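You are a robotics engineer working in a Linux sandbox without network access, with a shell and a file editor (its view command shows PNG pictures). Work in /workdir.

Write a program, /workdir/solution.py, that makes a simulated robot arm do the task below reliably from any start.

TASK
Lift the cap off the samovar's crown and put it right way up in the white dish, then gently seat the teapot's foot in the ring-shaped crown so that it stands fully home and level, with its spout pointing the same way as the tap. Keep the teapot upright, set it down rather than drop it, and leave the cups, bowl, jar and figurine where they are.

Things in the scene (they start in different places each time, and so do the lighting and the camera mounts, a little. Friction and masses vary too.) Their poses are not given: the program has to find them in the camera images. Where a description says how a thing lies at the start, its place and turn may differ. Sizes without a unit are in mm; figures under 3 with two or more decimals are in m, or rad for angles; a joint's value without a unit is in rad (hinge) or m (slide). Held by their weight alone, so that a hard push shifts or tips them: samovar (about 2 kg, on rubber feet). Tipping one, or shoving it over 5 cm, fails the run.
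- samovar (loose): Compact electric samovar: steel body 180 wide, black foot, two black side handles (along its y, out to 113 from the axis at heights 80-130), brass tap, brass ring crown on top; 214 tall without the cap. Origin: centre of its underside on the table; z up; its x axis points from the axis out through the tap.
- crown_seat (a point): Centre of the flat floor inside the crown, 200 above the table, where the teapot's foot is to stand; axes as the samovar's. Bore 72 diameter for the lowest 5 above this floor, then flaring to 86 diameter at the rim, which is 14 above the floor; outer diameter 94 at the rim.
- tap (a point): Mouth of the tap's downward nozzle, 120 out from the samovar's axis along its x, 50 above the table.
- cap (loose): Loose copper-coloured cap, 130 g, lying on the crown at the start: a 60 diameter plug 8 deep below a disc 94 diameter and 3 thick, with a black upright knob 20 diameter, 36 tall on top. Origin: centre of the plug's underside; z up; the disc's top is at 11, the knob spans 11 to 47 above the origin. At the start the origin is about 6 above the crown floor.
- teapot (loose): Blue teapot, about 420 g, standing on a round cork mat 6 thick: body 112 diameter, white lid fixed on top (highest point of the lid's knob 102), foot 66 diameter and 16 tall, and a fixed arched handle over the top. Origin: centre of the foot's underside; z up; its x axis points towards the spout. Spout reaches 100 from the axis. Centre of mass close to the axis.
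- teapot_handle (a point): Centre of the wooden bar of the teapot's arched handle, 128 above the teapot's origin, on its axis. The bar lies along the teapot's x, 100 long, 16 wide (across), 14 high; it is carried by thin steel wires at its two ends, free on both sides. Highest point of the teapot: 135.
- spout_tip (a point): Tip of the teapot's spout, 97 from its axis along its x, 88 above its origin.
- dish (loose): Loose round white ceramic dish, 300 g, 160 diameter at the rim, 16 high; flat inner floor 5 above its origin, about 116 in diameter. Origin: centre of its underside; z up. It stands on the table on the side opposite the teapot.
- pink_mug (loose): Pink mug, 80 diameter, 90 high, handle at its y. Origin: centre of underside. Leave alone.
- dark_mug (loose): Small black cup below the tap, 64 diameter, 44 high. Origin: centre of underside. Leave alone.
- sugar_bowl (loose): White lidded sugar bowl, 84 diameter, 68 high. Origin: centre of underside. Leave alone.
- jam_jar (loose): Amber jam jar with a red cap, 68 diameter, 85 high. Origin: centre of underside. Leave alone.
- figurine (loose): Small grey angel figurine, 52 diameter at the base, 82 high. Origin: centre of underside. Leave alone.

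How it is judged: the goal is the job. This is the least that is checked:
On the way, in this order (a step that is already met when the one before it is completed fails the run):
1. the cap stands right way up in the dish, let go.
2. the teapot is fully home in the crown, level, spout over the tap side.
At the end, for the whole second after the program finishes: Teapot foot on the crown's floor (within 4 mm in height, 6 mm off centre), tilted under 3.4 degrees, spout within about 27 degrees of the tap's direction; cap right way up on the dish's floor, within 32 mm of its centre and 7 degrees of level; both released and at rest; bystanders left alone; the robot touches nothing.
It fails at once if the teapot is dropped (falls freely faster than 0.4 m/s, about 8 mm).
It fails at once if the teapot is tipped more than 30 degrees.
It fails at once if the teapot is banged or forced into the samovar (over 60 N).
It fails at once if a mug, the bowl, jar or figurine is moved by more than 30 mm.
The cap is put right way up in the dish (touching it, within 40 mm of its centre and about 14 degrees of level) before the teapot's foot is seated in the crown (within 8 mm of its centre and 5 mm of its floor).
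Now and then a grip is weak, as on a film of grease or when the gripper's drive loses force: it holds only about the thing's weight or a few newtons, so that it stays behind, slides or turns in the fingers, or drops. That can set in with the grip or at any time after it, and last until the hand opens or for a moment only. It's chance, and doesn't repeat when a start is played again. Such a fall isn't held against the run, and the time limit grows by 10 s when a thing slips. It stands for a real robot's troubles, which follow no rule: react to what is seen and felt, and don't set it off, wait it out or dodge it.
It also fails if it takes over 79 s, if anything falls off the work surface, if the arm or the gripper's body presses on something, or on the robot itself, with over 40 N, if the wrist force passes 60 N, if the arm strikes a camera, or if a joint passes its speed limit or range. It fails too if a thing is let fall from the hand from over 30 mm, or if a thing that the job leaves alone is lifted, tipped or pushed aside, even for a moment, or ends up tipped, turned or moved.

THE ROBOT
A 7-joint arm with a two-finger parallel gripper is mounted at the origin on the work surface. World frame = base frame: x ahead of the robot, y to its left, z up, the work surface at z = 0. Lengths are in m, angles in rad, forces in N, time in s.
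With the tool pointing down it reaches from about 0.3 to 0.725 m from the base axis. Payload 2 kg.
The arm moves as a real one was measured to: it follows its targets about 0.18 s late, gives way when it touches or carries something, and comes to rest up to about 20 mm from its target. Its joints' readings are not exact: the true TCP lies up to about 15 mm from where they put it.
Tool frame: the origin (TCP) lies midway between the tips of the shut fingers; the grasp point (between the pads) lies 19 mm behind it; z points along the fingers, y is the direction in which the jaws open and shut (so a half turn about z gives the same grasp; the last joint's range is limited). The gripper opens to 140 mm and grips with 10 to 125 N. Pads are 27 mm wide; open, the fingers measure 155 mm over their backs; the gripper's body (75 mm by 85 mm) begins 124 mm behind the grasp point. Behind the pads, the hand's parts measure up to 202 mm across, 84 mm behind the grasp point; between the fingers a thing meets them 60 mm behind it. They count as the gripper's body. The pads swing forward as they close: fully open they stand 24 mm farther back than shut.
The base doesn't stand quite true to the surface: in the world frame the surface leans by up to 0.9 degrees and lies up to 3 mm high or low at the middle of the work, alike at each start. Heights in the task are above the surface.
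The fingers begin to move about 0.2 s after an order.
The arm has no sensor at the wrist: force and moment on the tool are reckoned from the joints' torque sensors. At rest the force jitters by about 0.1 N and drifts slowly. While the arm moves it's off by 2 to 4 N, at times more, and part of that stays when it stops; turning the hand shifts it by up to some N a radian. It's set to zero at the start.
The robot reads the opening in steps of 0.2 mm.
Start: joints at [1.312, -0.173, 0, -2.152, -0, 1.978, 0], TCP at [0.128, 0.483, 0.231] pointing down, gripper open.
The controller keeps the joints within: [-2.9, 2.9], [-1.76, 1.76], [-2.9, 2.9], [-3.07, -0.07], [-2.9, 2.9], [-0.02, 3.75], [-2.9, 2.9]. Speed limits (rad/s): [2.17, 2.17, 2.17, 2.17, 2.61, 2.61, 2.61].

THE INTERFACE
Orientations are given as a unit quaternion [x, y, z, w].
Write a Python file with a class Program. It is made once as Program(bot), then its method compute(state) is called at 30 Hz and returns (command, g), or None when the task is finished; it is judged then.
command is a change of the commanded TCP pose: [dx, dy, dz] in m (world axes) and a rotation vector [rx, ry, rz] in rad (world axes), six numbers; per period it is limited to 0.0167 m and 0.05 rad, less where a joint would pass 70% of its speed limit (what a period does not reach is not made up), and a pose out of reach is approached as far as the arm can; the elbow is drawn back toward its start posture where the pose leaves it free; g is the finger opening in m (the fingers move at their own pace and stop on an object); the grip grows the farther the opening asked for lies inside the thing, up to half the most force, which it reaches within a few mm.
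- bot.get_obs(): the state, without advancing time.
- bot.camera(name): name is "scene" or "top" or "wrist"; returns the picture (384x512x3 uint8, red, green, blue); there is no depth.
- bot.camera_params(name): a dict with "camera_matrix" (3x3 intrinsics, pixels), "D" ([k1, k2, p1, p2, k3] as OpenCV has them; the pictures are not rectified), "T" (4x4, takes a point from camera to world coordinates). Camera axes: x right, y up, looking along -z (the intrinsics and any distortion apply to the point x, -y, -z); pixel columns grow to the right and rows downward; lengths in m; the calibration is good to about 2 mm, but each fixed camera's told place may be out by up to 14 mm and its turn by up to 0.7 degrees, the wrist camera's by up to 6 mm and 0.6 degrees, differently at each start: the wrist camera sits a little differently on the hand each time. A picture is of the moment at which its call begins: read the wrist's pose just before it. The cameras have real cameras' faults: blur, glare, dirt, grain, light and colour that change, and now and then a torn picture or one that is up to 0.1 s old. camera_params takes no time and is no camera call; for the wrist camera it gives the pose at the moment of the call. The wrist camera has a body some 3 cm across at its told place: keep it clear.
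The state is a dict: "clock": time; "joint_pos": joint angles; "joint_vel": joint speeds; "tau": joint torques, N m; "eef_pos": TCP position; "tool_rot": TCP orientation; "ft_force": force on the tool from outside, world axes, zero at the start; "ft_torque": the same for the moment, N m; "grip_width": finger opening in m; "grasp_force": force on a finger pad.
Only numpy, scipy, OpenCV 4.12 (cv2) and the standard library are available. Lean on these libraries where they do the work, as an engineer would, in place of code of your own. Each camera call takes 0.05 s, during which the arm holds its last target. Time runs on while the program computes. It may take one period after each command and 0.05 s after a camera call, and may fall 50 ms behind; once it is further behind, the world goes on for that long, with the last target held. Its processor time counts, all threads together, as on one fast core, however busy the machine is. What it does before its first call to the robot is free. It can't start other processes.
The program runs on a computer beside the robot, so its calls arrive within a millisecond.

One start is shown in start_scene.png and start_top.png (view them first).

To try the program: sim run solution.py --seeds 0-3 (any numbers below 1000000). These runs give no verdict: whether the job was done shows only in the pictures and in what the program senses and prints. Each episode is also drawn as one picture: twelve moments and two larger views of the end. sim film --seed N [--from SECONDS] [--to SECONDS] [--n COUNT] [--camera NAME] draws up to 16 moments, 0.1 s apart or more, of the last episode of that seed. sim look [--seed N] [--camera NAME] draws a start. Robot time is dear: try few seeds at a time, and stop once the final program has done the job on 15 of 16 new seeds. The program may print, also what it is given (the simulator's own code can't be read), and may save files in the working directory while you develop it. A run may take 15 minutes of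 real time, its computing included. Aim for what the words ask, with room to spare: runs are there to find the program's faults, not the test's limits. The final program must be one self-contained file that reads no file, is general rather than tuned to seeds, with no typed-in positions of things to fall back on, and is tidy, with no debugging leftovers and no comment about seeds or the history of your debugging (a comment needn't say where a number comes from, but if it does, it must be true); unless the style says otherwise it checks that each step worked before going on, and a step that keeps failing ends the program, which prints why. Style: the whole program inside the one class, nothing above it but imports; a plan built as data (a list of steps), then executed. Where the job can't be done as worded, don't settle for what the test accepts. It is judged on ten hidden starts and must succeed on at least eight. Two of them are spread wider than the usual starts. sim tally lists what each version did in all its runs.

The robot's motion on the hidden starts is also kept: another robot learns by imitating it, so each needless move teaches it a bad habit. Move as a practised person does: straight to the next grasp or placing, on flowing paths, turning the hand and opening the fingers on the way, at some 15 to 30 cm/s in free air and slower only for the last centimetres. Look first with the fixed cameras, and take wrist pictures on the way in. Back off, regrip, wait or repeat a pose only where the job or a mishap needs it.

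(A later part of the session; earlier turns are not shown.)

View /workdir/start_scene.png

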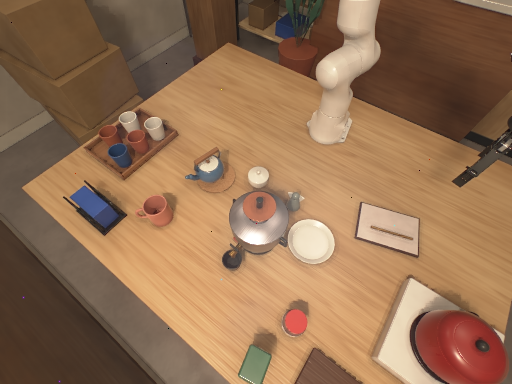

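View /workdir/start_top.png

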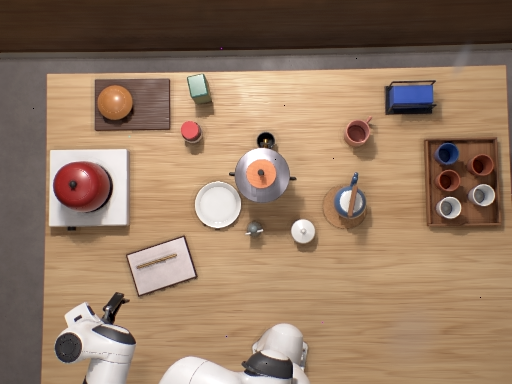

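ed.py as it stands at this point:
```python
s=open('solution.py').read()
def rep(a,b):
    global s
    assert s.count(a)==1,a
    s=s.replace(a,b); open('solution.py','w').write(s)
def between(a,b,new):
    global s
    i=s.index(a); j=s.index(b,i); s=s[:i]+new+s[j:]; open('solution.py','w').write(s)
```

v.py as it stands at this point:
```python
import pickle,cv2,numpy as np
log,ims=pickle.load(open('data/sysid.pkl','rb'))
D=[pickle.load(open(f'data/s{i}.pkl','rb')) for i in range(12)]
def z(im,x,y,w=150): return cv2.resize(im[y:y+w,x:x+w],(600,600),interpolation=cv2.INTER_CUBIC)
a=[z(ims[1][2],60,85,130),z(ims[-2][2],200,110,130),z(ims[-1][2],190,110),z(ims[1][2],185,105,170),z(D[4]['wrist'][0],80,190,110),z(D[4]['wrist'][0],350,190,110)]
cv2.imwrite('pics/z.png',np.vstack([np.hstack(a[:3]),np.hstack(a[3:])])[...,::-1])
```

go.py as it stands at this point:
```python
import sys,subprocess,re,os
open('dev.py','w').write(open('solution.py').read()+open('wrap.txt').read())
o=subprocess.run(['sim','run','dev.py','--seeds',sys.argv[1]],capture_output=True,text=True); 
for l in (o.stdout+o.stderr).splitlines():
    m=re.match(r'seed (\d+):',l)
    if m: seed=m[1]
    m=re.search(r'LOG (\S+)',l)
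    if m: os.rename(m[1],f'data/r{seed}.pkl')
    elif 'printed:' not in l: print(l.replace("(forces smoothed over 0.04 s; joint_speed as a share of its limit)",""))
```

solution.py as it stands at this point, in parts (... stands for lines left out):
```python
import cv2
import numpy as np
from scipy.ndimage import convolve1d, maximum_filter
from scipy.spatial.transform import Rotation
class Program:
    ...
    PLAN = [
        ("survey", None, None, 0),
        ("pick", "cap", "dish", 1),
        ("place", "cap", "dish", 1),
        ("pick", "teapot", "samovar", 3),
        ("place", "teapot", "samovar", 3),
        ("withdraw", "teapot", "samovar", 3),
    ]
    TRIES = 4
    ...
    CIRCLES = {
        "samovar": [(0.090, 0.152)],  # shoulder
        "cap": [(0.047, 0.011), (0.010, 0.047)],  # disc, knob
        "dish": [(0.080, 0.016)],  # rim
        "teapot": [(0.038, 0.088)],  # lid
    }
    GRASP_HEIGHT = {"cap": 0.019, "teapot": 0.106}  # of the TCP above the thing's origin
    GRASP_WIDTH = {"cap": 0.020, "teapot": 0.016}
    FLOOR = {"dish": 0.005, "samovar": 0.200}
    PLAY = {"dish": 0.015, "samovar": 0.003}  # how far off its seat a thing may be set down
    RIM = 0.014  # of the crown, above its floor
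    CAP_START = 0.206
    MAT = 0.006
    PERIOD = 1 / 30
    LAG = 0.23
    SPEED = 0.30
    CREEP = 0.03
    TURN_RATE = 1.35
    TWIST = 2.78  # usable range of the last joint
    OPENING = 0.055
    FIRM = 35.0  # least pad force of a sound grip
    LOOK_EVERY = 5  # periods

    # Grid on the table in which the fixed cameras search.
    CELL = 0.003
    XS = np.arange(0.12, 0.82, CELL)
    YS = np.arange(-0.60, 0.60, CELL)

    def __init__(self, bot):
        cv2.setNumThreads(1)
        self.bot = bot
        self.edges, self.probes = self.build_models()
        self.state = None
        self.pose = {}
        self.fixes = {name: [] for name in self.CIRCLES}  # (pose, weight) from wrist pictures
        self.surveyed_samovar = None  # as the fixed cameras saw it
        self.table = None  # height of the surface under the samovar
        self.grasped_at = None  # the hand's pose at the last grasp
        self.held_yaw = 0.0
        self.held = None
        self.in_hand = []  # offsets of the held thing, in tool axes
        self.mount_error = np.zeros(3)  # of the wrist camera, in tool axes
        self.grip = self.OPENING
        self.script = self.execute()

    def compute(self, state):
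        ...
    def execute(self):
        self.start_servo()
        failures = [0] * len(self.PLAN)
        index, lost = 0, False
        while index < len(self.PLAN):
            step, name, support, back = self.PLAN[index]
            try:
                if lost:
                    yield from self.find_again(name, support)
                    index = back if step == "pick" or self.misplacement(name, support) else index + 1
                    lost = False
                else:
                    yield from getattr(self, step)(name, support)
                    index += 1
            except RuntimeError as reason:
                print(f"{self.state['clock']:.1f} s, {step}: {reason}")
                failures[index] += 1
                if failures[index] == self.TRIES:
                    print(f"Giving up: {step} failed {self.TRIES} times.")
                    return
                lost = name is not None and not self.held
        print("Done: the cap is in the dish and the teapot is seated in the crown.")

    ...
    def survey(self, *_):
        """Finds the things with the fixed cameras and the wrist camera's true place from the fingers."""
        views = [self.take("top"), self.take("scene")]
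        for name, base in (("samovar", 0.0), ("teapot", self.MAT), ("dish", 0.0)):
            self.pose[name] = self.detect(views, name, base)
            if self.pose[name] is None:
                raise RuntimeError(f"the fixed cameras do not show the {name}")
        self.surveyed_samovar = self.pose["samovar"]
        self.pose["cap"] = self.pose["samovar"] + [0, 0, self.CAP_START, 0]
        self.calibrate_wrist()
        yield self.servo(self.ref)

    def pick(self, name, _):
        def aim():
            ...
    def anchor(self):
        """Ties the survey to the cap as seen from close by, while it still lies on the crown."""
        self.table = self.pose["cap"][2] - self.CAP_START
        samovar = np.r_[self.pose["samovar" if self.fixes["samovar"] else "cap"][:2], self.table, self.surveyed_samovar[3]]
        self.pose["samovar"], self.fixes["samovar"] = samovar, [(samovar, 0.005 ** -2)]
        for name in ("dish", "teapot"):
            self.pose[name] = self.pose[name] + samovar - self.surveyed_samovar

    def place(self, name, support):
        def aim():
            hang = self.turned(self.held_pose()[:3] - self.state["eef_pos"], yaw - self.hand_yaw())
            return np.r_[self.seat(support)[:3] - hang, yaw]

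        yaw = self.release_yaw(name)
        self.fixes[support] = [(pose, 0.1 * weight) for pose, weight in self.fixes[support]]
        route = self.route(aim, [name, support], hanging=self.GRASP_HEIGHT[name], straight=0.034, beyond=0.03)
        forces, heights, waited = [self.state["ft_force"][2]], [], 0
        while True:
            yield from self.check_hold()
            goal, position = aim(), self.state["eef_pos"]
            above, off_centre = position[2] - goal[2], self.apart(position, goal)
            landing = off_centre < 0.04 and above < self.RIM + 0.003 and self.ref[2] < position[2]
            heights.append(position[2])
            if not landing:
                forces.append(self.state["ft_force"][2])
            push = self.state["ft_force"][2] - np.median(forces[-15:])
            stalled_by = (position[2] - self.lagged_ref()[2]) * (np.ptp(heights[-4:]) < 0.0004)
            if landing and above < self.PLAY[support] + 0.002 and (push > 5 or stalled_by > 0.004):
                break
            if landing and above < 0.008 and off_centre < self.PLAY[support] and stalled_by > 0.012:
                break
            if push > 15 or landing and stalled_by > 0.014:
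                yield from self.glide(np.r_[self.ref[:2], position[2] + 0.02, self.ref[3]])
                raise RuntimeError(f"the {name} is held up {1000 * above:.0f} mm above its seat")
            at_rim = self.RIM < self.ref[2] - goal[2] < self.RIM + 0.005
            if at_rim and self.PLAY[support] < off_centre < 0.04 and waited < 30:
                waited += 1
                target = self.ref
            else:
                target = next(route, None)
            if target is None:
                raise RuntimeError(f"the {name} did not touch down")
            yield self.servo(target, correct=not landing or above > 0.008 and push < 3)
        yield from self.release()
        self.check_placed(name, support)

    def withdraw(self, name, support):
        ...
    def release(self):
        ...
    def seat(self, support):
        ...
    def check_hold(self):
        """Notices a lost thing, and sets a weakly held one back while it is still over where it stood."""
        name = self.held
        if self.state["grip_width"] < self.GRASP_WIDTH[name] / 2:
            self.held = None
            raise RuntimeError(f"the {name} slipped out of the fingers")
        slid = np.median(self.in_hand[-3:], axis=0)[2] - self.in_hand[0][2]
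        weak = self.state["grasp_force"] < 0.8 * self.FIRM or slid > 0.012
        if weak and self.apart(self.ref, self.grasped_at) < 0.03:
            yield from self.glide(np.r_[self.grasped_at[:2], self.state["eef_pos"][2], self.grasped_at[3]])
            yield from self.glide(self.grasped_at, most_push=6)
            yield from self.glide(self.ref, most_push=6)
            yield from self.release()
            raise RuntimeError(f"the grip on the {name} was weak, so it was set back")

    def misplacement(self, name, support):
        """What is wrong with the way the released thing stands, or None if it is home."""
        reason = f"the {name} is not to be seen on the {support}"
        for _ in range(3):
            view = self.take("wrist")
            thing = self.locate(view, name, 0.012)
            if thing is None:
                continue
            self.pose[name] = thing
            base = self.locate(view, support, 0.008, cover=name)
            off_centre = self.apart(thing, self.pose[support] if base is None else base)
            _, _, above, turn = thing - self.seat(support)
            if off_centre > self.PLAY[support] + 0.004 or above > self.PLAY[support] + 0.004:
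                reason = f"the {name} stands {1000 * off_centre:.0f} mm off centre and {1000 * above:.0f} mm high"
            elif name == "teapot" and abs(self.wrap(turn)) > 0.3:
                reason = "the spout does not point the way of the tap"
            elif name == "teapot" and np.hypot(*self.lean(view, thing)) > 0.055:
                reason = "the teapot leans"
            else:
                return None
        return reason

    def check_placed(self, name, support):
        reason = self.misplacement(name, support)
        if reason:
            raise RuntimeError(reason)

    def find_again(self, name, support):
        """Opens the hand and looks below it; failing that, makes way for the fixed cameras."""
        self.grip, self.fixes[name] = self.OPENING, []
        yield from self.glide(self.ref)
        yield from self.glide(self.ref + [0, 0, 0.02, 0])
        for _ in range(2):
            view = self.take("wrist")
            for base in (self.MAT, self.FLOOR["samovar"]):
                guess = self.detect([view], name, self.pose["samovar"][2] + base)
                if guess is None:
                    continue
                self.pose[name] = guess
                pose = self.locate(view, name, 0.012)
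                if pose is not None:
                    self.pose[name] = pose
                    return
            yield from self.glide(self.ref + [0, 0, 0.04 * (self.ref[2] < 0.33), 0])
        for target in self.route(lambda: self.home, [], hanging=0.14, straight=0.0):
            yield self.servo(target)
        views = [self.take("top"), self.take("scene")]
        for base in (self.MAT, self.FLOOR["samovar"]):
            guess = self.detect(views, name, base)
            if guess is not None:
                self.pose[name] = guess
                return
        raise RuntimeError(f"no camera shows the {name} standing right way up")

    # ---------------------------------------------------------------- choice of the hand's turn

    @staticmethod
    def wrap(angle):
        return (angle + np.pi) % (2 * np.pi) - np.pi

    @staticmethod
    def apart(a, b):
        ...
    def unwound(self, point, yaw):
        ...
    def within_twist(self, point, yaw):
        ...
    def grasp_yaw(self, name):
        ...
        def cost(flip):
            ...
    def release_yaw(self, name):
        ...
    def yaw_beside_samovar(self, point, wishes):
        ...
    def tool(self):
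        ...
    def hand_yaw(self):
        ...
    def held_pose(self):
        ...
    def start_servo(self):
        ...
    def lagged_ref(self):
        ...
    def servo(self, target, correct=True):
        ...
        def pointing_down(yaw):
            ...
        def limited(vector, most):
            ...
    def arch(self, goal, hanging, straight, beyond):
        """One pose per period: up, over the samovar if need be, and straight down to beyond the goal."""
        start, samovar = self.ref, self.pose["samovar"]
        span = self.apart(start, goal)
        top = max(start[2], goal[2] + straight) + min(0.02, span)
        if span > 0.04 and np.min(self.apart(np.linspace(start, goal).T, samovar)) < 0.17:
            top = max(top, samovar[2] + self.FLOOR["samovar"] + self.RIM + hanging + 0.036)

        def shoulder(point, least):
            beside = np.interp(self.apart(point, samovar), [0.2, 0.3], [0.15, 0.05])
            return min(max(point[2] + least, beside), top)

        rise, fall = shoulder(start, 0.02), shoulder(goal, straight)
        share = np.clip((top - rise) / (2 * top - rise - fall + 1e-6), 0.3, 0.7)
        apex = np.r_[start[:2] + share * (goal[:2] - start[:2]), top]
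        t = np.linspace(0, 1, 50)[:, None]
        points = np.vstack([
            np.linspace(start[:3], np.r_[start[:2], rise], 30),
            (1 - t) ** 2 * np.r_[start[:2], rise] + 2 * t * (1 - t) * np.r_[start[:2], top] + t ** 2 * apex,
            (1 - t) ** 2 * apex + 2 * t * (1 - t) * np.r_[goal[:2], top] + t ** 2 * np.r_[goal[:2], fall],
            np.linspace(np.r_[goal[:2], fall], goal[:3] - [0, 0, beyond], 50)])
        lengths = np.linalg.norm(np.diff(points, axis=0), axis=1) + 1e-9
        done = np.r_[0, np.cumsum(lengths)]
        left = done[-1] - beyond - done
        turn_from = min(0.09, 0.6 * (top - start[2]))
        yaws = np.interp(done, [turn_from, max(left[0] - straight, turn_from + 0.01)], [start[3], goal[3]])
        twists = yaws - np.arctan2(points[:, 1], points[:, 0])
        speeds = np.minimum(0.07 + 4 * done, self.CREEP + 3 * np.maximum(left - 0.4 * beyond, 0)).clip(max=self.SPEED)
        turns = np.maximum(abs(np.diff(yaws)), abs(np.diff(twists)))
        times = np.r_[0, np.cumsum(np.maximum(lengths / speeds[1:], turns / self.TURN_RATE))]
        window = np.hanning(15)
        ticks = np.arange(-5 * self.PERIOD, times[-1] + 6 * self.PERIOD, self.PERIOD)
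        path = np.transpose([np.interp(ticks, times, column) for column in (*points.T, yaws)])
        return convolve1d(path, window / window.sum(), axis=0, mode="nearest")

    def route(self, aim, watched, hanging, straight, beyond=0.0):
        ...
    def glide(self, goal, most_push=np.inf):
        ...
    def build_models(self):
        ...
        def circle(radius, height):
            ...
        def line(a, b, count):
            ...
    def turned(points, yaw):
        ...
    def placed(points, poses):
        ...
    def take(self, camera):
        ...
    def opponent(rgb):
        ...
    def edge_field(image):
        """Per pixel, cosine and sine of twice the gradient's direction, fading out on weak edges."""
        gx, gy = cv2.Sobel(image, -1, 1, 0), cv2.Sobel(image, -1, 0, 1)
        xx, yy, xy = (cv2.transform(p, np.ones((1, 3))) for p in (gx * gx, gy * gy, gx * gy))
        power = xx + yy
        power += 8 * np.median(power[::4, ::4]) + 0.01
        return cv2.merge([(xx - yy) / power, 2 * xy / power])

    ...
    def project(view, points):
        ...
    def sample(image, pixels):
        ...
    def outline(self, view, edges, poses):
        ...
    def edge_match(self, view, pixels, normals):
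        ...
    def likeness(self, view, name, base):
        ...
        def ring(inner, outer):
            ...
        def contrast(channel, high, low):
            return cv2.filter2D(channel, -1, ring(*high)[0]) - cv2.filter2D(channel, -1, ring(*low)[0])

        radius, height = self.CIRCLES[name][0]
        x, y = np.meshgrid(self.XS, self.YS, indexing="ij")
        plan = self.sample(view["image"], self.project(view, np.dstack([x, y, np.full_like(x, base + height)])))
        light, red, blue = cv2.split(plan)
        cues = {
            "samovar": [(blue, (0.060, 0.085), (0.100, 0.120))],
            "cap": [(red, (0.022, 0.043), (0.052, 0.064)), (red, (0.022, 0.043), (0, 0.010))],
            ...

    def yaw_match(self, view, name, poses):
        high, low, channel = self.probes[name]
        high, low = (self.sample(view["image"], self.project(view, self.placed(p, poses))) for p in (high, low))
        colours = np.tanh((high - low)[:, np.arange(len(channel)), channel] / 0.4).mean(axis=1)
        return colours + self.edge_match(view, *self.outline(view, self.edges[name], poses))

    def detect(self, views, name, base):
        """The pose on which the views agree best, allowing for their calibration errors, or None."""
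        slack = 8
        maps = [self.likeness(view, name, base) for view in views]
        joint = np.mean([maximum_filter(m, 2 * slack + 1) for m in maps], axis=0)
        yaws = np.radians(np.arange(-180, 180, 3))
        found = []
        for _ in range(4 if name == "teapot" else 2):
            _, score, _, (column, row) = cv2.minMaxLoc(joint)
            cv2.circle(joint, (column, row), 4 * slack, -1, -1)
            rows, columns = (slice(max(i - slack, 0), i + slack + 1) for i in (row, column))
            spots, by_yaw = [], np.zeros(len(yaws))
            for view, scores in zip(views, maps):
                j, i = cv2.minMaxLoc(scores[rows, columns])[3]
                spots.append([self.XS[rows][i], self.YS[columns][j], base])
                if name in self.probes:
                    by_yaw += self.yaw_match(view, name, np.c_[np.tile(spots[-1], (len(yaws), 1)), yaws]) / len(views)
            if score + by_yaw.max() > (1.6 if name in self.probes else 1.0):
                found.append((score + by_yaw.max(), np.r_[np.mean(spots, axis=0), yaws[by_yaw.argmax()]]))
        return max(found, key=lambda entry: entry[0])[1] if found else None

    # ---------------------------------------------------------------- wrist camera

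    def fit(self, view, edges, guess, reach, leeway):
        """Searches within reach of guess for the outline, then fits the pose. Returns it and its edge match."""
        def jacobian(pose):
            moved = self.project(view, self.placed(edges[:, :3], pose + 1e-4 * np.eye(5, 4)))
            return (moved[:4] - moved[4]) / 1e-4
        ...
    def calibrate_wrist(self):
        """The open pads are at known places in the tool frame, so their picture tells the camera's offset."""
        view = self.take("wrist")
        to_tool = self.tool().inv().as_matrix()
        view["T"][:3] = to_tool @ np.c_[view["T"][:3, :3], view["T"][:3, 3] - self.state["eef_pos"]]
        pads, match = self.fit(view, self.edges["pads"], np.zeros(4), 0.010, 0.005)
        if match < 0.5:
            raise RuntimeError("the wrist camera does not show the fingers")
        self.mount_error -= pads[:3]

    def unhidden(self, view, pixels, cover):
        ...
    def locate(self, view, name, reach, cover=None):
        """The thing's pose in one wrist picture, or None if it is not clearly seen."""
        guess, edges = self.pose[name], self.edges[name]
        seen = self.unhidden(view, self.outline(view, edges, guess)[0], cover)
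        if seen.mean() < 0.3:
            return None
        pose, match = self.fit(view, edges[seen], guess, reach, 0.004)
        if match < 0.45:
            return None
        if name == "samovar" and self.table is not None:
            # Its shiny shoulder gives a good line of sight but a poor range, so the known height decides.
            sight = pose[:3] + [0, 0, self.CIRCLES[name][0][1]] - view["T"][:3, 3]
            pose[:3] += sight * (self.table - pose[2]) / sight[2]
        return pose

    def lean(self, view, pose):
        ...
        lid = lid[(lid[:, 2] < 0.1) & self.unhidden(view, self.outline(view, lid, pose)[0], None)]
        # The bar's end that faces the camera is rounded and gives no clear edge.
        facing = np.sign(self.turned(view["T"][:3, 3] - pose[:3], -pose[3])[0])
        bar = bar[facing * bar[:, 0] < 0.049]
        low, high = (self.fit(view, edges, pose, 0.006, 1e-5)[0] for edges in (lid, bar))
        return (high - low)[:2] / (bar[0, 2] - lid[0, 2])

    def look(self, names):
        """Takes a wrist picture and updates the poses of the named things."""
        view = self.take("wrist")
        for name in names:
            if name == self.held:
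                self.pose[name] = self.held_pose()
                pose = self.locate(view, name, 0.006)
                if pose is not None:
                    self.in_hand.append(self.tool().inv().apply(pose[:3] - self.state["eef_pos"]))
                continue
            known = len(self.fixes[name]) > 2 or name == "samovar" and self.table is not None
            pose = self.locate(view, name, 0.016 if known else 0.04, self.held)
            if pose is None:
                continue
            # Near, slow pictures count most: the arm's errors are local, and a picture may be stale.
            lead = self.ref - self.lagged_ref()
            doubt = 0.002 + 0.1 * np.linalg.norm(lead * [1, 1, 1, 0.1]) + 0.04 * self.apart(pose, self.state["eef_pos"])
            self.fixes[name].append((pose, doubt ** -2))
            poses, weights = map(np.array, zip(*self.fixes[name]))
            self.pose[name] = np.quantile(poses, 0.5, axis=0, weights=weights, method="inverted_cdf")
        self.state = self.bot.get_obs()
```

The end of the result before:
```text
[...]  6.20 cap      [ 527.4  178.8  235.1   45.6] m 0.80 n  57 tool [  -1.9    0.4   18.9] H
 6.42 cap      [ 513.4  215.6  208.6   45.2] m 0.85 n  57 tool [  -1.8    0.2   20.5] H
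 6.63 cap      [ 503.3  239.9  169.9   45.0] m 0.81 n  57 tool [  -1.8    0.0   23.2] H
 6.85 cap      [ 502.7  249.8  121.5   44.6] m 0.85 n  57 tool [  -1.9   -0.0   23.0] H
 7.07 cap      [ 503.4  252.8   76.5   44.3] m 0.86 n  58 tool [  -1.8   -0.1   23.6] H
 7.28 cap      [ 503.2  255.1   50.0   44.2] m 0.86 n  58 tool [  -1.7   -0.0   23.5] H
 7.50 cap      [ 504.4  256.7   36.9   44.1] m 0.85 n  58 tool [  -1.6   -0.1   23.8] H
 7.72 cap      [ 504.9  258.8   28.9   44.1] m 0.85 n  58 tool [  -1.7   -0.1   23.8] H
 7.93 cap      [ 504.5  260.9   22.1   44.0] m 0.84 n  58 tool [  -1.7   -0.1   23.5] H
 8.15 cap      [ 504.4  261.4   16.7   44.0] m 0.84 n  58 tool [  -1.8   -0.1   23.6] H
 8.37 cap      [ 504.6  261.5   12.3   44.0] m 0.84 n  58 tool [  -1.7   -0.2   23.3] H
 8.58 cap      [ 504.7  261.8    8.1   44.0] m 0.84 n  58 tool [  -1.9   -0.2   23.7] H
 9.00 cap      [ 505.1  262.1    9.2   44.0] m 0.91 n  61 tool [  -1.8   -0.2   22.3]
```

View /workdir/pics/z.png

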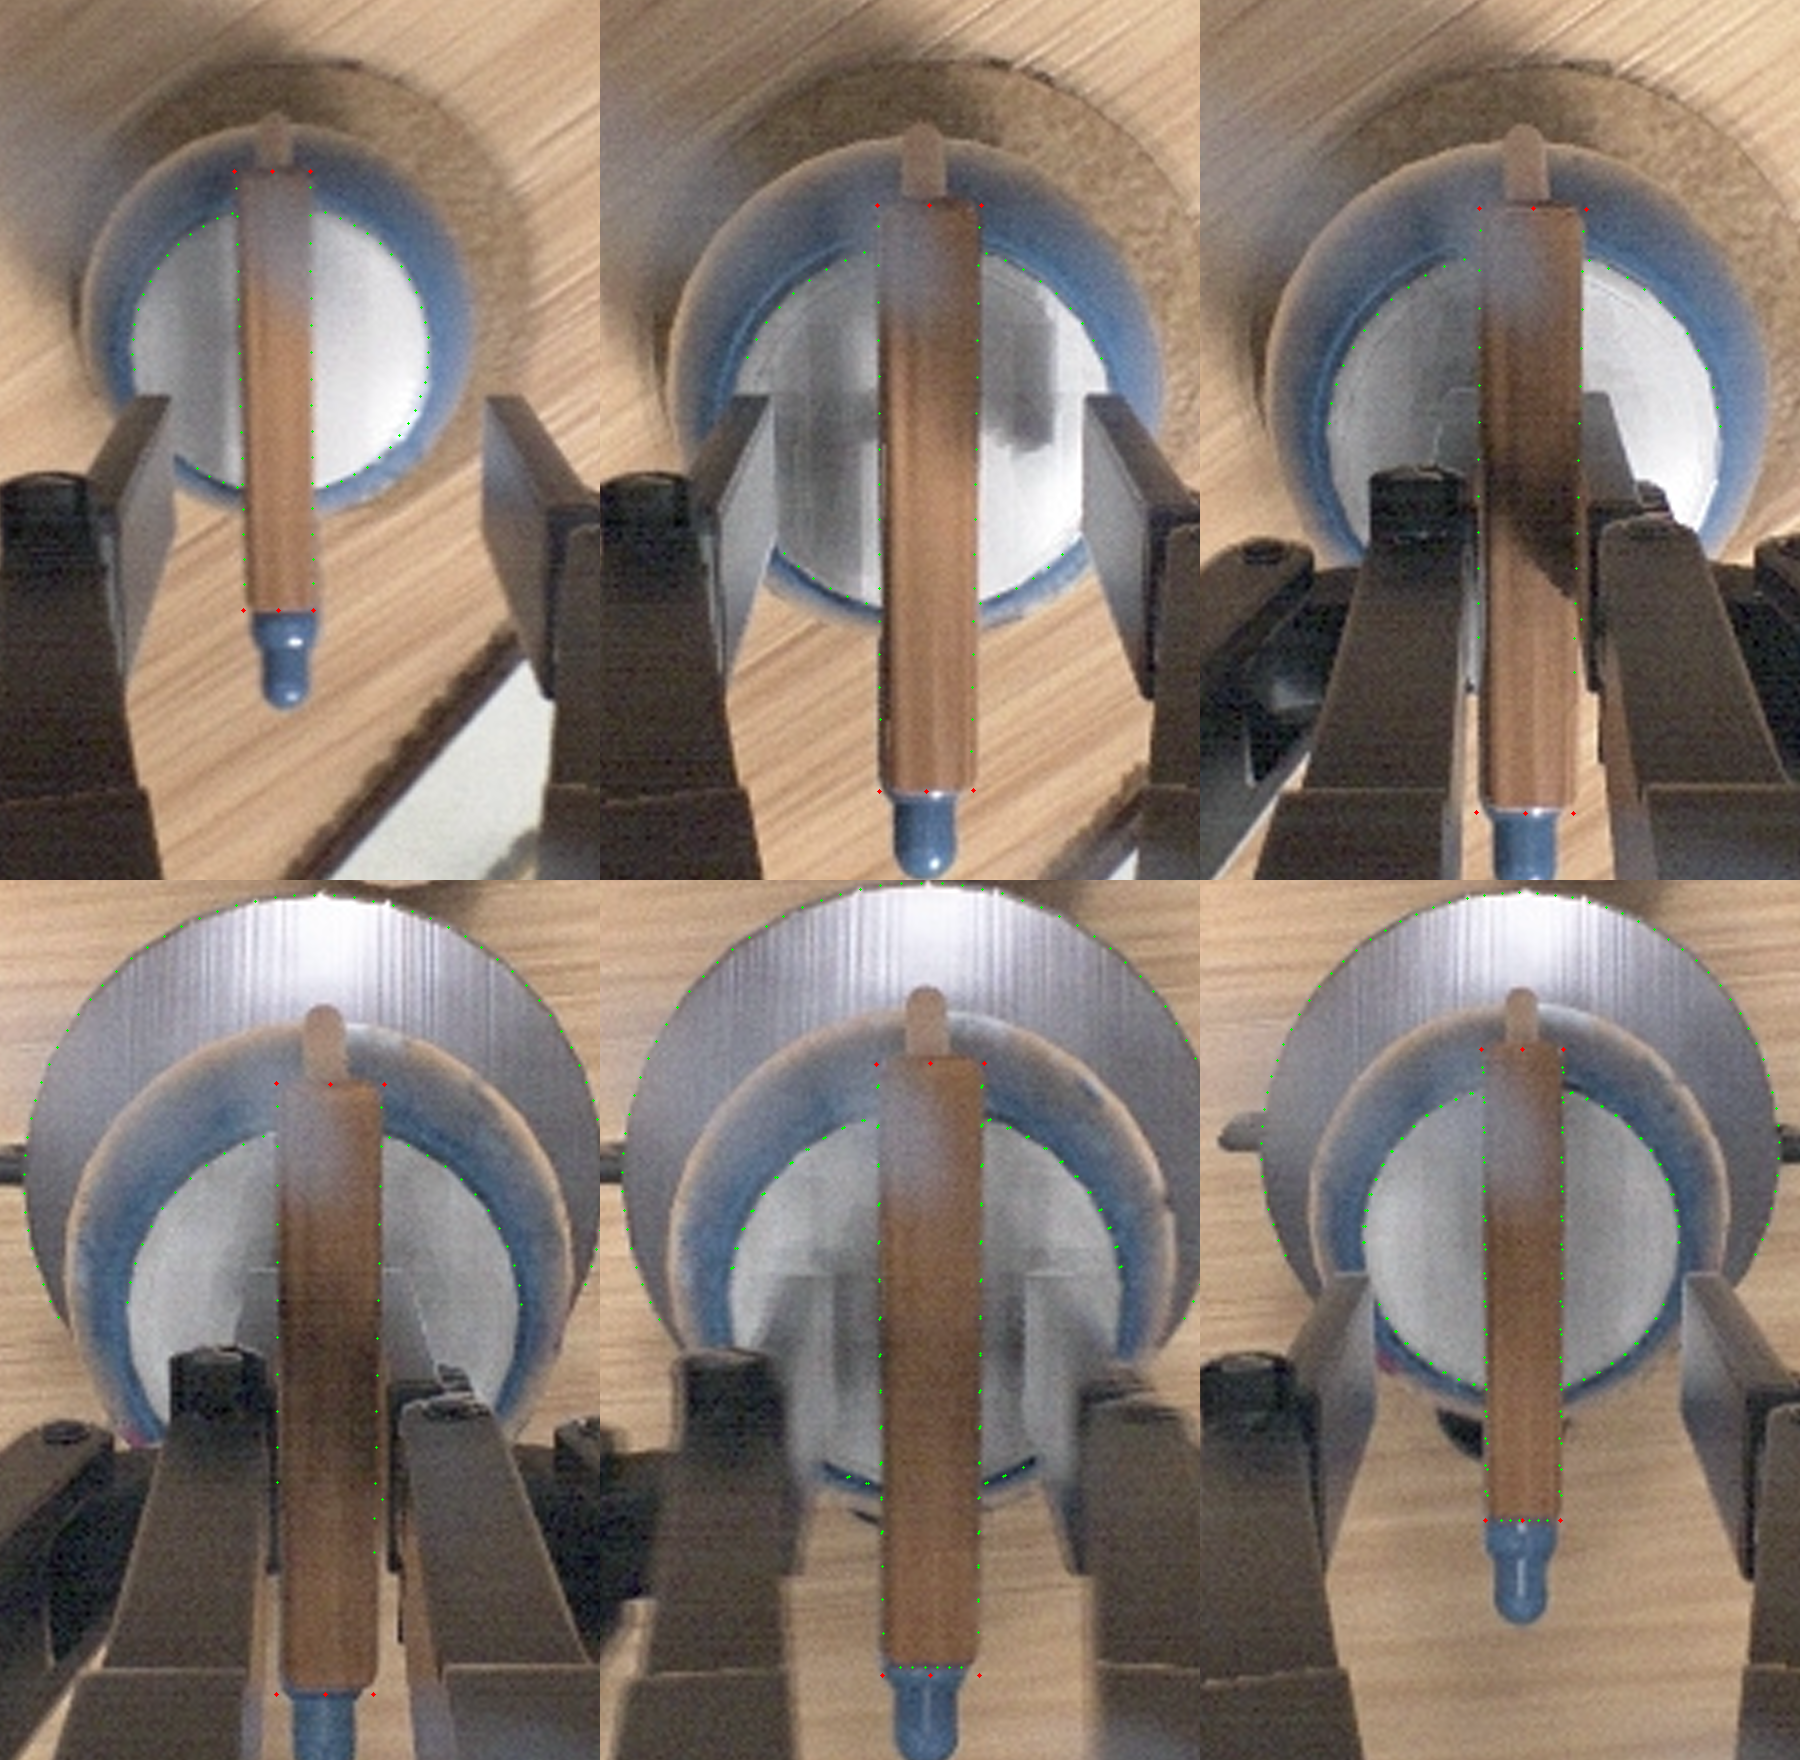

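```bash
cd /workdir; python3 - <<'E'
from ed import *
rep('''                    self.in_hand.append(self.tool().inv().apply(pose[:3] - self.state["eef_pos"]))
''','''                    offset = self.tool().inv().apply(pose[:3] - self.state["eef_pos"])
                    # Range is the least certain part of a fit, and a hanging thing can only slide down.
                    offset[2] = max(offset[2] - 0.002, self.in_hand[0][2])
                    self.in_hand.append(offset)
''')
rep('or above > self.PLAY[support] + 0.004:','or above > self.PLAY[support] + 0.006:')
rep('slid > 0.012','slid > 0.010')
rep('np.arange(-5 * self.PERIOD,','np.arange(-2 * self.PERIOD,')
rep('''"cap": [(red, (0.022, 0.043), (0.052, 0.064)), (red, (0.022, 0.043), (0, 0.010))],''','''"cap": [(red, (0.022, 0.043), (0.052, 0.064)), (red, (0.022, 0.043), (0, 0.009)),
                    (light, (0.022, 0.043), (0, 0.009))],''')
between('    def detect(','    # ---------------------------------------------------------------- wrist camera','''    def candidates(self, views, name, base):
        """(score, pose) of the likeliest places, allowing for the calibration errors between the views."""
        slack = 8
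        maps = [self.likeness(view, name, base) for view in views]
        spread = [maximum_filter(m, 2 * slack + 1) for m in maps]
        joint = (np.mean(spread, axis=0) + np.max(spread, axis=0)) / 2
        grid = np.meshgrid(self.XS, self.YS, indexing="ij")
        joint[np.hypot(*grid) > self.REACH] = -1
        if name == "dish":
            joint[(self.apart(grid, self.pose["samovar"]) < 0.13) | (self.apart(grid, self.pose["teapot"]) < 0.13)] = -1
        yaws = np.radians(np.arange(-180, 180, 3))
        for _ in range(3):
            _, score, _, (column, row) = cv2.minMaxLoc(joint)
            cv2.circle(joint, (column, row), 4 * slack, -1, -1)
            rows, columns = (slice(max(i - slack, 0), i + slack + 1) for i in (row, column))
            spots, weights, by_yaw = [], [], np.zeros((len(views), len(yaws)))
            for k, view in enumerate(views):
                _, peak, _, (j, i) = cv2.minMaxLoc(maps[k][rows, columns])
                spots.append([self.XS[rows][i], self.YS[columns][j], base])
                weights.append(max(peak, 0.01) ** 2)
                if name in self.probes:
                    by_yaw[k] = self.yaw_match(view, name, np.c_[np.tile(spots[k], (len(yaws), 1)), yaws])
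            by_yaw = np.average(by_yaw, axis=0, weights=weights)
            yield score + by_yaw.max(), np.r_[np.average(spots, axis=0, weights=weights), yaws[by_yaw.argmax()]]

    def detect(self, views, name, bases):
        """The thing's likeliest pose when standing at one of the heights in bases, or None."""
        found = [entry for base in bases for entry in self.candidates(views, name, base)]
        score, pose = max(found, key=lambda entry: entry[0])
        return pose if score > self.LEAST_SCORE[name] else None

''')
rep('''    YS = np.arange(-0.60, 0.60, CELL)
''','''    YS = np.arange(-0.60, 0.60, CELL)
    REACH = 0.77
    LEAST_SCORE = {"samovar": 1.5, "teapot": 1.5, "dish": 0.8, "cap": 1.05}
''')
rep('self.detect(views, name, base)\n            if self.pose','self.detect(views, name, [base])\n            if self.pose')
rep('self.find_again(name, support)','self.find_again(name)')
between('    def find_again(','    # ---------------------------------------------------------------- choice','''    def find_again(self, name):
        """Opens the hand and looks below it; failing that, makes way for the fixed cameras."""
        self.grip, self.fixes[name] = self.OPENING, []
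        bases = self.pose["samovar"][2] + np.array([self.MAT / 2, self.CAP_START if name == "cap" else self.FLOOR["samovar"]])
        for rise in (0.0, 0.06):
            yield from self.glide(self.ref + [0, 0, np.clip(0.38 - self.ref[2], 0, rise), 0])
            view = self.take("wrist")
            guess = self.detect([view], name, bases)
            if guess is not None:
                self.pose[name] = guess
                self.refine(view, name)
                if self.fixes[name]:
                    return
        for target in self.route(lambda: self.home, [], hanging=0.14, straight=0.0):
            yield self.servo(target)
        guess = self.detect([self.take("top"), self.take("scene")], name, bases)
        if guess is None:
            raise RuntimeError(f"no camera shows the {name} standing right way up")
        self.pose[name] = guess + self.survey_error

''')
rep('''        for name in ("dish", "teapot"):
            self.pose[name] = self.pose[name] + samovar - self.surveyed_samovar
''','''        self.survey_error = (samovar - self.surveyed_samovar) * [1, 1, 0, 0]
        for name in ("dish", "teapot"):
            self.pose[name] = self.pose[name] + self.survey_error + [0, 0, self.table, 0]
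''')
rep('''        self.table = None ''','''        self.survey_error = np.zeros(4)
        self.table = None ''')
s=open('solution.py').read()
s=s[:s.index('    def look(self')]+'''    def follow_held(self, view):
        self.pose[self.held] = self.held_pose()
        pose = self.locate(view, self.held, 0.006)
        if pose is not None:
            offset = self.tool().inv().apply(pose[:3] - self.state["eef_pos"])
            # Range is the least certain part of a fit, and a hanging thing can only slide down.
            offset[2] = max(offset[2] - 0.002, self.in_hand[0][2])
            self.in_hand.append(offset)

    def refine(self, view, name):
        """Adds a fix of a standing thing; its pose is the weighted median of its fixes."""
        known = len(self.fixes[name]) > 2 or name == "samovar" and self.table is not None
        pose = self.locate(view, name, 0.016 if known else 0.04, self.held)
        if pose is None:
            return
        # Near, slow pictures count most: the arm's errors are local, and a picture may be stale.
        lead = self.ref - self.lagged_ref()
        doubt = 0.002 + 0.1 * np.linalg.norm(lead * [1, 1, 1, 0.1]) + 0.04 * self.apart(pose, self.state["eef_pos"])
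        self.fixes[name].append((pose, doubt ** -2))
        poses, weights = map(np.array, zip(*self.fixes[name]))
        weights *= 0.8 ** np.arange(len(weights))[::-1]
        self.pose[name] = np.quantile(poses, 0.5, axis=0, weights=weights, method="inverted_cdf")

    def look(self, names):
        view = self.take("wrist")
        if self.held:
            self.follow_held(view)
        for name in names:
            self.refine(view, name)
        self.state = self.bot.get_obs()
'''
s=s.replace('self.route(aim, [name, support],','self.route(aim, [support],')
s=s.replace('''        self.fixes[support] = [(pose, 0.1 * weight) for pose, weight in self.fixes[support]]
''','')
s=s.replace("# Near, slow pictures count most:","# Recent, near and slow pictures count most:")
open('solution.py','w').write(s)
E
cat > t6.py <<'E'
import pickle,cv2,numpy as np
from solution import Program
np.set_printoptions(precision=2,suppress=True,linewidth=200)
P=Program(None); rng=np.random.default_rng(0)
def mk(p,im):
    rgb=cv2.GaussianBlur(im.astype(np.float32),(0,0),.8); v=dict(p,rgb=rgb/float(rgb.mean()+8)); v['image']=P.opponent(v['rgb']); v['field']=P.edge_field(v['image']); return v
deg=dict(ok=lambda a:a,dead=lambda a:a*0+255,bright=lambda a:np.clip(a*1.9+30,0,255),dark=lambda a:np.clip(a*.3+rng.normal(0,7,a.shape),0,255),blur=lambda a:cv2.GaussianBlur(a,(0,0),1.8)+rng.normal(0,4,a.shape).clip(0))
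if __name__=='__main__':
  truth={}
  for a,b in (('ok','ok'),('dead','ok'),('ok','dead'),('bright','bright'),('dark','dark'),('blur','blur')):
    R={}
    for i in range(12):
        d=pickle.load(open(f'data/s{i}.pkl','rb')); V=[mk(d[c+'_p'],deg[k](d[c][1].astype(float))) for c,k in(('top',a),('scene',b))]
        for n,z in (('samovar',0),('teapot',.006),('dish',0)):
            c=sorted(P.candidates(V,n,z),key=lambda e:-e[0]); P.pose[n]=c[0][1]; t=truth.setdefault((i,n),c[0][1])
            R.setdefault(n,[]).append((c[0][0],c[1][0],P.apart(t,c[0][1])*1e3,abs(P.wrap(t[3]-c[0][1][3]))*57))
    for n,r in R.items(): r=np.array(r); print(a,b,n,'low',np.sort(r[:,0])[:3],'2nd max %.2f'%r[:,1].max(),'err',np.sort(r[:,2])[-2:],'yaw',np.sort(r[:,3])[-2:])
E
OMP_NUM_THREADS=1 python3 t6.py &
cat > t7.py <<'E'
from t6 import *
S={};M={}
for i in (0,1,3,4,5,6,7,8,9):
    log,pics=pickle.load(open(f'data/r{i}.pkl','rb'))
    for p in pics[3::3]:
        im=cv2.imdecode(p['im'],1).astype(float); P.state=p['st']; v=mk(p,im)
        e=min(log,key=lambda e:abs(e['st']['clock']-p['st']['clock']))
        for n,top in (('cap',.206),('teapot',.2)):
            if p['held']==n: continue
            c=[x for b in(.003,top) for x in P.candidates([v],n,b)]; t=e['pose'][n]
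            good=[s for s,q in c if np.linalg.norm((q-t)[:3])<.025]; bad=[s for s,q in c if np.linalg.norm((q-t)[:3])>=.025]
            S.setdefault(n+' false',[]).append(max(bad))
            if P.apart(t,p['st']['eef_pos'])<.06: S.setdefault(n+' true',[]).append(max(good+[0]))
        for k in ('bright','dark','blur'):
            w=mk(p,deg[k](im))
            for n,ed,g,r,m in p['fits']:
                if n in P.CIRCLES and m>.6:
                    q,mm=P.fit(w,ed,g+[.004,-.004,0,0],.016,.004); M.setdefault((k,n),[]).append((mm,P.apart(q,r)*1e3,abs(q[2]-r[2])*1e3))
for k,s in S.items(): print(k,np.percentile(s,[0,5,25,50,95,99,100]))
for k,m in M.items(): m=np.array(m); print(k,'match',np.percentile(m[:,0],[0,10,50]),'xy',np.percentile(m[:,1],[50,90]),'z',np.percentile(m[:,2],[50,90]))
E
OMP_NUM_THREADS=1 python3 t7.py > t7.txt; wait; cat t7.txt
```

```text
ok ok samovar low [2.63 2.65 2.74] 2nd max 1.56 err [0. 0.] yaw [0. 0.]
ok ok teapot low [2.12 2.31 2.36] 2nd max 1.15 err [0. 0.] yaw [0. 0.]
ok ok dish low [1.36 1.4  1.42] 2nd max 0.93 err [0. 0.] yaw [0. 0.]
dead ok samovar low [2.33 2.33 2.38] 2nd max 1.65 err [ 9.71 16.22] yaw [0.   2.98]
dead ok teapot low [1.82 1.91 1.97] 2nd max 1.22 err [14.42 17.75] yaw [2.98 2.98]
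dead ok dish low [0.76 0.8  1.02] 2nd max 0.71 err [14.25 17.15] yaw [0. 0.]
ok dead samovar low [1.78 2.13 2.29] 2nd max 1.37 err [14.79 15.67] yaw [0. 0.]
ok dead teapot low [1.53 2.13 2.27] 2nd max 1.03 err [12.95 20.67] yaw [2.98 2.98]
ok dead dish low [0.86 0.89 1.07] 2nd max 0.71 err [14.86 17.06] yaw [0. 0.]
bright bright samovar low [1.73 1.92 1.98] 2nd max 1.37 err [5.02 6.65] yaw [0. 0.]
bright bright teapot low [1.12 1.39 1.7 ] 2nd max 1.14 err [8.37 8.44] yaw [2.98 5.97]
bright bright dish low [0.64 0.64 0.68] 2nd max 0.86 err [862.72 993.08] yaw [0. 0.]
dark dark samovar low [1.46 1.61 1.61] 2nd max 1.19 err [2.35 3.41] yaw [0.   2.98]
dark dark teapot low [1.09 1.18 1.54] 2nd max 0.99 err [3.76 4.88] yaw [0. 0.]
dark dark dish low [0.82 0.82 0.84] 2nd max 0.71 err [2.29 2.38] yaw [0. 0.]
blur blur samovar low [2.08 2.32 2.35] 2nd max 1.41 err [2.16 2.92] yaw [2.98 2.98]
blur blur teapot low [1.27 1.46 1.61] 2nd max 1.02 err [4.21 4.53] yaw [2.98 2.98]
blur blur dish low [1.26 1.28 1.29] 2nd max 0.92 err [1.46 1.57] yaw [0. 0.]
cap false [0.35 0.44 0.54 0.67 0.88 0.98 1.09]
teapot false [0.72 0.86 1.01 1.14 1.53 1.78 2.53]
cap true [1.05 1.11 1.2  1.28 1.33 1.34 1.34]
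teapot true [0.   1.33 1.75 1.93 2.41 2.42 2.42]
('bright', 'cap') match [0.1  0.33 0.72] xy [0.46 1.48] z [0.62 2.09]
('bright', 'samovar') match [0.05 0.24 0.53] xy [0.8  2.68] z [1.14 3.  ]
('dark', 'cap') match [0.03 0.13 0.21] xy [0.14 0.76] z [0.46 1.37]
('dark', 'samovar') match [0.04 0.08 0.13] xy [0.21 0.53] z [0.31 1.04]
('blur', 'cap') match [0.57 0.65 0.77] xy [0.14 0.26] z [0.27 0.8 ]
('blur', 'samovar') match [0.48 0.55 0.63] xy [0.31 0.58] z [0.54 1.3 ]
('bright', 'dish') match [-0.01  0.01  0.64] xy [0.55 6.45] z [1.31 2.95]
('dark', 'dish') match [0.15 0.19 0.26] xy [0.05 0.11] z [0.12 0.25]
('blur', 'dish') match [0.66 0.72 0.78] xy [0.26 0.43] z [0.29 0.96]
('bright', 'teapot') match [0.14 0.42 0.79] xy [0.74 3.62] z [1.38 3.3 ]
('dark', 'teapot') match [0.05 0.13 0.2 ] xy [0.09 0.33] z [0.53 1.51]
('blur', 'teapot') match [0.52 0.61 0.66] xy [0.24 0.42] z [0.85 1.79]
```

```bash
cd /workdir; python3 - <<'E'
from ed import *
rep('''        xx, yy, xy = (cv2.transform(p, np.ones((1, 3))) for p in (gx * gx, gy * gy, gx * gy))
        power = xx + yy
        power += 8 * np.median(power[::4, ::4]) + 0.01
''','''        grain = np.median(gx[::5, ::5] ** 2 + gy[::5, ::5] ** 2, axis=(0, 1)) + 0.0008
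        xx, yy, xy = (cv2.transform(p, 1 / grain[None]) for p in (gx * gx, gy * gy, gx * gy))
        power = xx + yy + 10
''')
rep('def detect(self, views, name, bases):','def detect(self, views, name, bases, strictness=1.0):')
rep('score > self.LEAST_SCORE[name]','score > strictness * self.LEAST_SCORE[name]')
rep('self.detect(views, name, [base])','self.detect(views, name, [base], strictness=0.8)')
E
cat >> t7.py <<'E'
F={}
for i in (1,4,6,8):
    log,pics=pickle.load(open(f'data/r{i}.pkl','rb'))
    for p in pics[3::2]:
        v=mk(p,cv2.imdecode(p['im'],1)); P.state=p['st']
        for n,ed,g,r,m in p['fits']:
            if n in P.CIRCLES:
                a=rng.uniform(0,7); g=g+[.08*np.cos(a),.08*np.sin(a),0,0]; ed=P.edges[n]; seen=P.unhidden(v,P.outline(v,ed,g)[0],None)
                if seen.mean()>.3: F.setdefault(n,[]).append(P.fit(v,ed[seen],g,.04,.004)[1])
for k,s in F.items(): print('wrong place',k,np.percentile(s,[50,90,99,100]))
E
export OMP_NUM_THREADS=1; python3 t6.py & python3 t7.py > t7.txt; wait; cat t7.txt
```

```text
ok ok samovar low [2.75 2.88 2.95] 2nd max 1.63 err [0. 0.] yaw [0. 0.]
ok ok teapot low [2.11 2.31 2.38] 2nd max 1.20 err [0. 0.] yaw [0. 0.]
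ok ok dish low [1.43 1.45 1.48] 2nd max 0.95 err [0. 0.] yaw [0. 0.]
dead ok samovar low [2.49 2.53 2.54] 2nd max 1.71 err [10.23 17.68] yaw [2.98 2.98]
dead ok teapot low [1.99 1.99 1.99] 2nd max 1.23 err [14.09 17.42] yaw [2.98 2.98]
dead ok dish low [0.82 0.82 1.1 ] 2nd max 0.73 err [14.31 16.02] yaw [0. 0.]
ok dead samovar low [1.84 2.32 2.51] 2nd max 1.49 err [14.9  16.52] yaw [0. 0.]
ok dead teapot low [1.67 2.27 2.3 ] 2nd max 1.10 err [11.09 21.  ] yaw [2.98 2.98]
ok dead dish low [0.91 0.98 1.13] 2nd max 0.72 err [14.11 15.87] yaw [0. 0.]
bright bright samovar low [1.88 2.04 2.06] 2nd max 1.43 err [6.92 7.14] yaw [0. 0.]
bright bright teapot low [1.26 1.6  1.81] 2nd max 1.21 err [ 9.43 10.21] yaw [2.98 5.97]
bright bright dish low [0.67 0.71 0.74] 2nd max 0.88 err [862.83 993.82] yaw [0. 0.]
dark dark samovar low [1.89 2.04 2.1 ] 2nd max 1.49 err [3.24 3.25] yaw [0. 0.]
dark dark teapot low [1.72 1.74 2.1 ] 2nd max 1.01 err [2.48 5.52] yaw [0.   2.98]
dark dark dish low [1.09 1.13 1.15] 2nd max 0.84 err [3.01 3.38] yaw [0. 0.]
blur blur samovar low [2.33 2.56 2.6 ] 2nd max 1.52 err [2.45 2.61] yaw [2.98 2.98]
blur blur teapot low [1.42 1.63 1.69] 2nd max 0.95 err [4.23 5.64] yaw [2.98 2.98]
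blur blur dish low [1.35 1.38 1.38] 2nd max 0.97 err [1.74 2.15] yaw [0. 0.]
cap false [0.36 0.44 0.54 0.69 0.9  1.01 1.09]
teapot false [0.74 0.88 1.04 1.18 1.6  1.83 2.61]
cap true [1.06 1.11 1.2  1.28 1.33 1.34 1.34]
teapot true [0.   1.4  1.82 2.02 2.45 2.48 2.49]
('bright', 'cap') match [0.11 0.34 0.75] xy [0.46 1.48] z [0.62 2.09]
('bright', 'samovar') match [0.05 0.22 0.56] xy [0.8  2.68] z [1.17 3.  ]
('dark', 'cap') match [0.14 0.33 0.44] xy [0.14 0.5 ] z [0.37 1.13]
('dark', 'samovar') match [0.1  0.34 0.45] xy [0.21 0.51] z [0.35 0.86]
('blur', 'cap') match [0.66 0.75 0.84] xy [0.13 0.26] z [0.27 0.8 ]
('blur', 'samovar') match [0.57 0.68 0.77] xy [0.31 0.62] z [0.54 1.3 ]
('bright', 'dish') match [-0.01  0.01  0.67] xy [0.55 6.45] z [1.31 2.95]
('dark', 'dish') match [0.48 0.61 0.69] xy [0.05 0.11] z [0.12 0.25]
('blur', 'dish') match [0.83 0.85 0.9 ] xy [0.26 0.44] z [0.29 0.96]
('bright', 'teapot') match [0.14 0.44 0.82] xy [0.74 3.09] z [1.49 3.4 ]
('dark', 'teapot') match [0.39 0.45 0.53] xy [0.08 0.22] z [0.49 1.38]
('blur', 'teapot') match [0.64 0.71 0.77] xy [0.25 0.44] z [0.85 1.79]
wrong place cap [0.18 0.28 0.75 0.94]
wrong place samovar [0.17 0.36 0.53 0.59]
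wrong place dish [0.13 0.23 0.32 0.34]
wrong place teapot [0.18 0.37 0.48 0.51]
```

```bash
cd /workdir; python3 - <<'E'
from ed import *
rep('if match < 0.45:','if match < (0.33 if self.apart(guess, self.state["eef_pos"]) < 0.06 else 0.55):')
rep('(pose, doubt ** -2)','(pose, doubt ** -2)')
rep('if match < 0.5:','if match < 0.3:')
w=open('wrap.txt').read()
w=w.replace("        r = Base.compute(s, st)\n","""        r = Base.compute(s, st)
        if FAULT and r is not None:
            s.done = getattr(s, 'done', {})
            for k, (n, lat, up) in enumerate(FAULT):
                if k not in s.done and s.held == n and s.apart(st['eef_pos'], s.grasped_at) >= lat and abs(st['eef_pos'][2] - s.grasped_at[2]) >= up:
                    s.done[k] = st['clock']; print('%.1f INJECT drop' % st['clock'], n); break
            if any(st['clock'] - t < .25 for t in s.done.values()): r = (r[0], 0.03)
""")
open('wrap.txt','w').write(w)
g=open('go.py').read().replace("open('wrap.txt').read())","open('wrap.txt').read()+'FAULT=%s\\n'%(sys.argv[2] if len(sys.argv)>2 else None))")
open('go.py','w').write(g)
E
python3 go.py 11 "[('cap',0,.002),('teapot',0,.002)]"; python3 go.py 1 "[('cap',.12,0),('teapot',.002,.02)]"
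```

```text
seed 11: ran (28.85 s, 0.35 s of it while the program computed)
  peaks : {'wrist_N': 14.35, 'joint_speed': 0.47}
    5.2 INJECT drop cap
    5.7 release cap [  29.4 -273.   206.9] in hand [-1.2 -0.  20.3] [-0.8  0.1 20.3] minF 0
    6.0 s, place: the grip on the cap was weak, so it was set back
    12.4 release cap [ 0.2 -0.6  2.7] in hand [ 0.3  0.  20.5] [ 2.3  0.3 22.1] minF 0
    18.1 INJECT drop teapot
    19.1 release teapot [ -88.6 -346.2 -163.7] in hand [  2.2  -0.  106. ] [  2.   -0.8 106. ] minF 0
    19.4 s, place: the grip on the teapot was weak, so it was set back
    26.3 release teapot [ 0.  -0.4 -2. ] in hand [  0.2   0.  106.2] [  0.7  -0.3 106.2] minF 0
    26.6 lean [ 1.3 -0.7] off [-0.6  0.8 -2.2  0.7] [array([ -0.6,   0.7, 198.9])]
    27.4 lean [ 2.2 -1.1] off [ 0.3 -0.3 -0.3  0.3] [array([ -0.4,   0.3, 201.2])]
    Done: the cap is in the dish and the teapot is seated in the crown.
seed 11 drawn, picture: /workdir/pics/film_26_11.png
1 run
seed 1: ran (31.28 s, 0.87 s of it while the program computed)
  peaks : {'wrist_N': 5.04, 'joint_speed': 0.43}
    6.0 INJECT drop cap
    6.6 s, place: the cap slipped out of the fingers
    13.0 release cap [-1.2  2.4  3.1] in hand [-0.6 -0.  20.5] [ 7.1  0.7 34.6] minF 0
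    19.1 INJECT drop teapot
    20.9 release teapot [ -92.3  330.9 -196.1] in hand [  1.9  -0.  105.3] [  3.    0.6 105.3] minF 0
    21.3 s, place: the grip on the teapot was weak, so it was set back
    25.0 s, place: no camera shows the teapot standing right way up
    27.4 s, place: no camera shows the teapot standing right way up
    29.7 s, place: no camera shows the teapot standing right way up
    Giving up: place failed 4 times.
seed 1 drawn, picture: /workdir/pics/film_27_1.png
1 run
```

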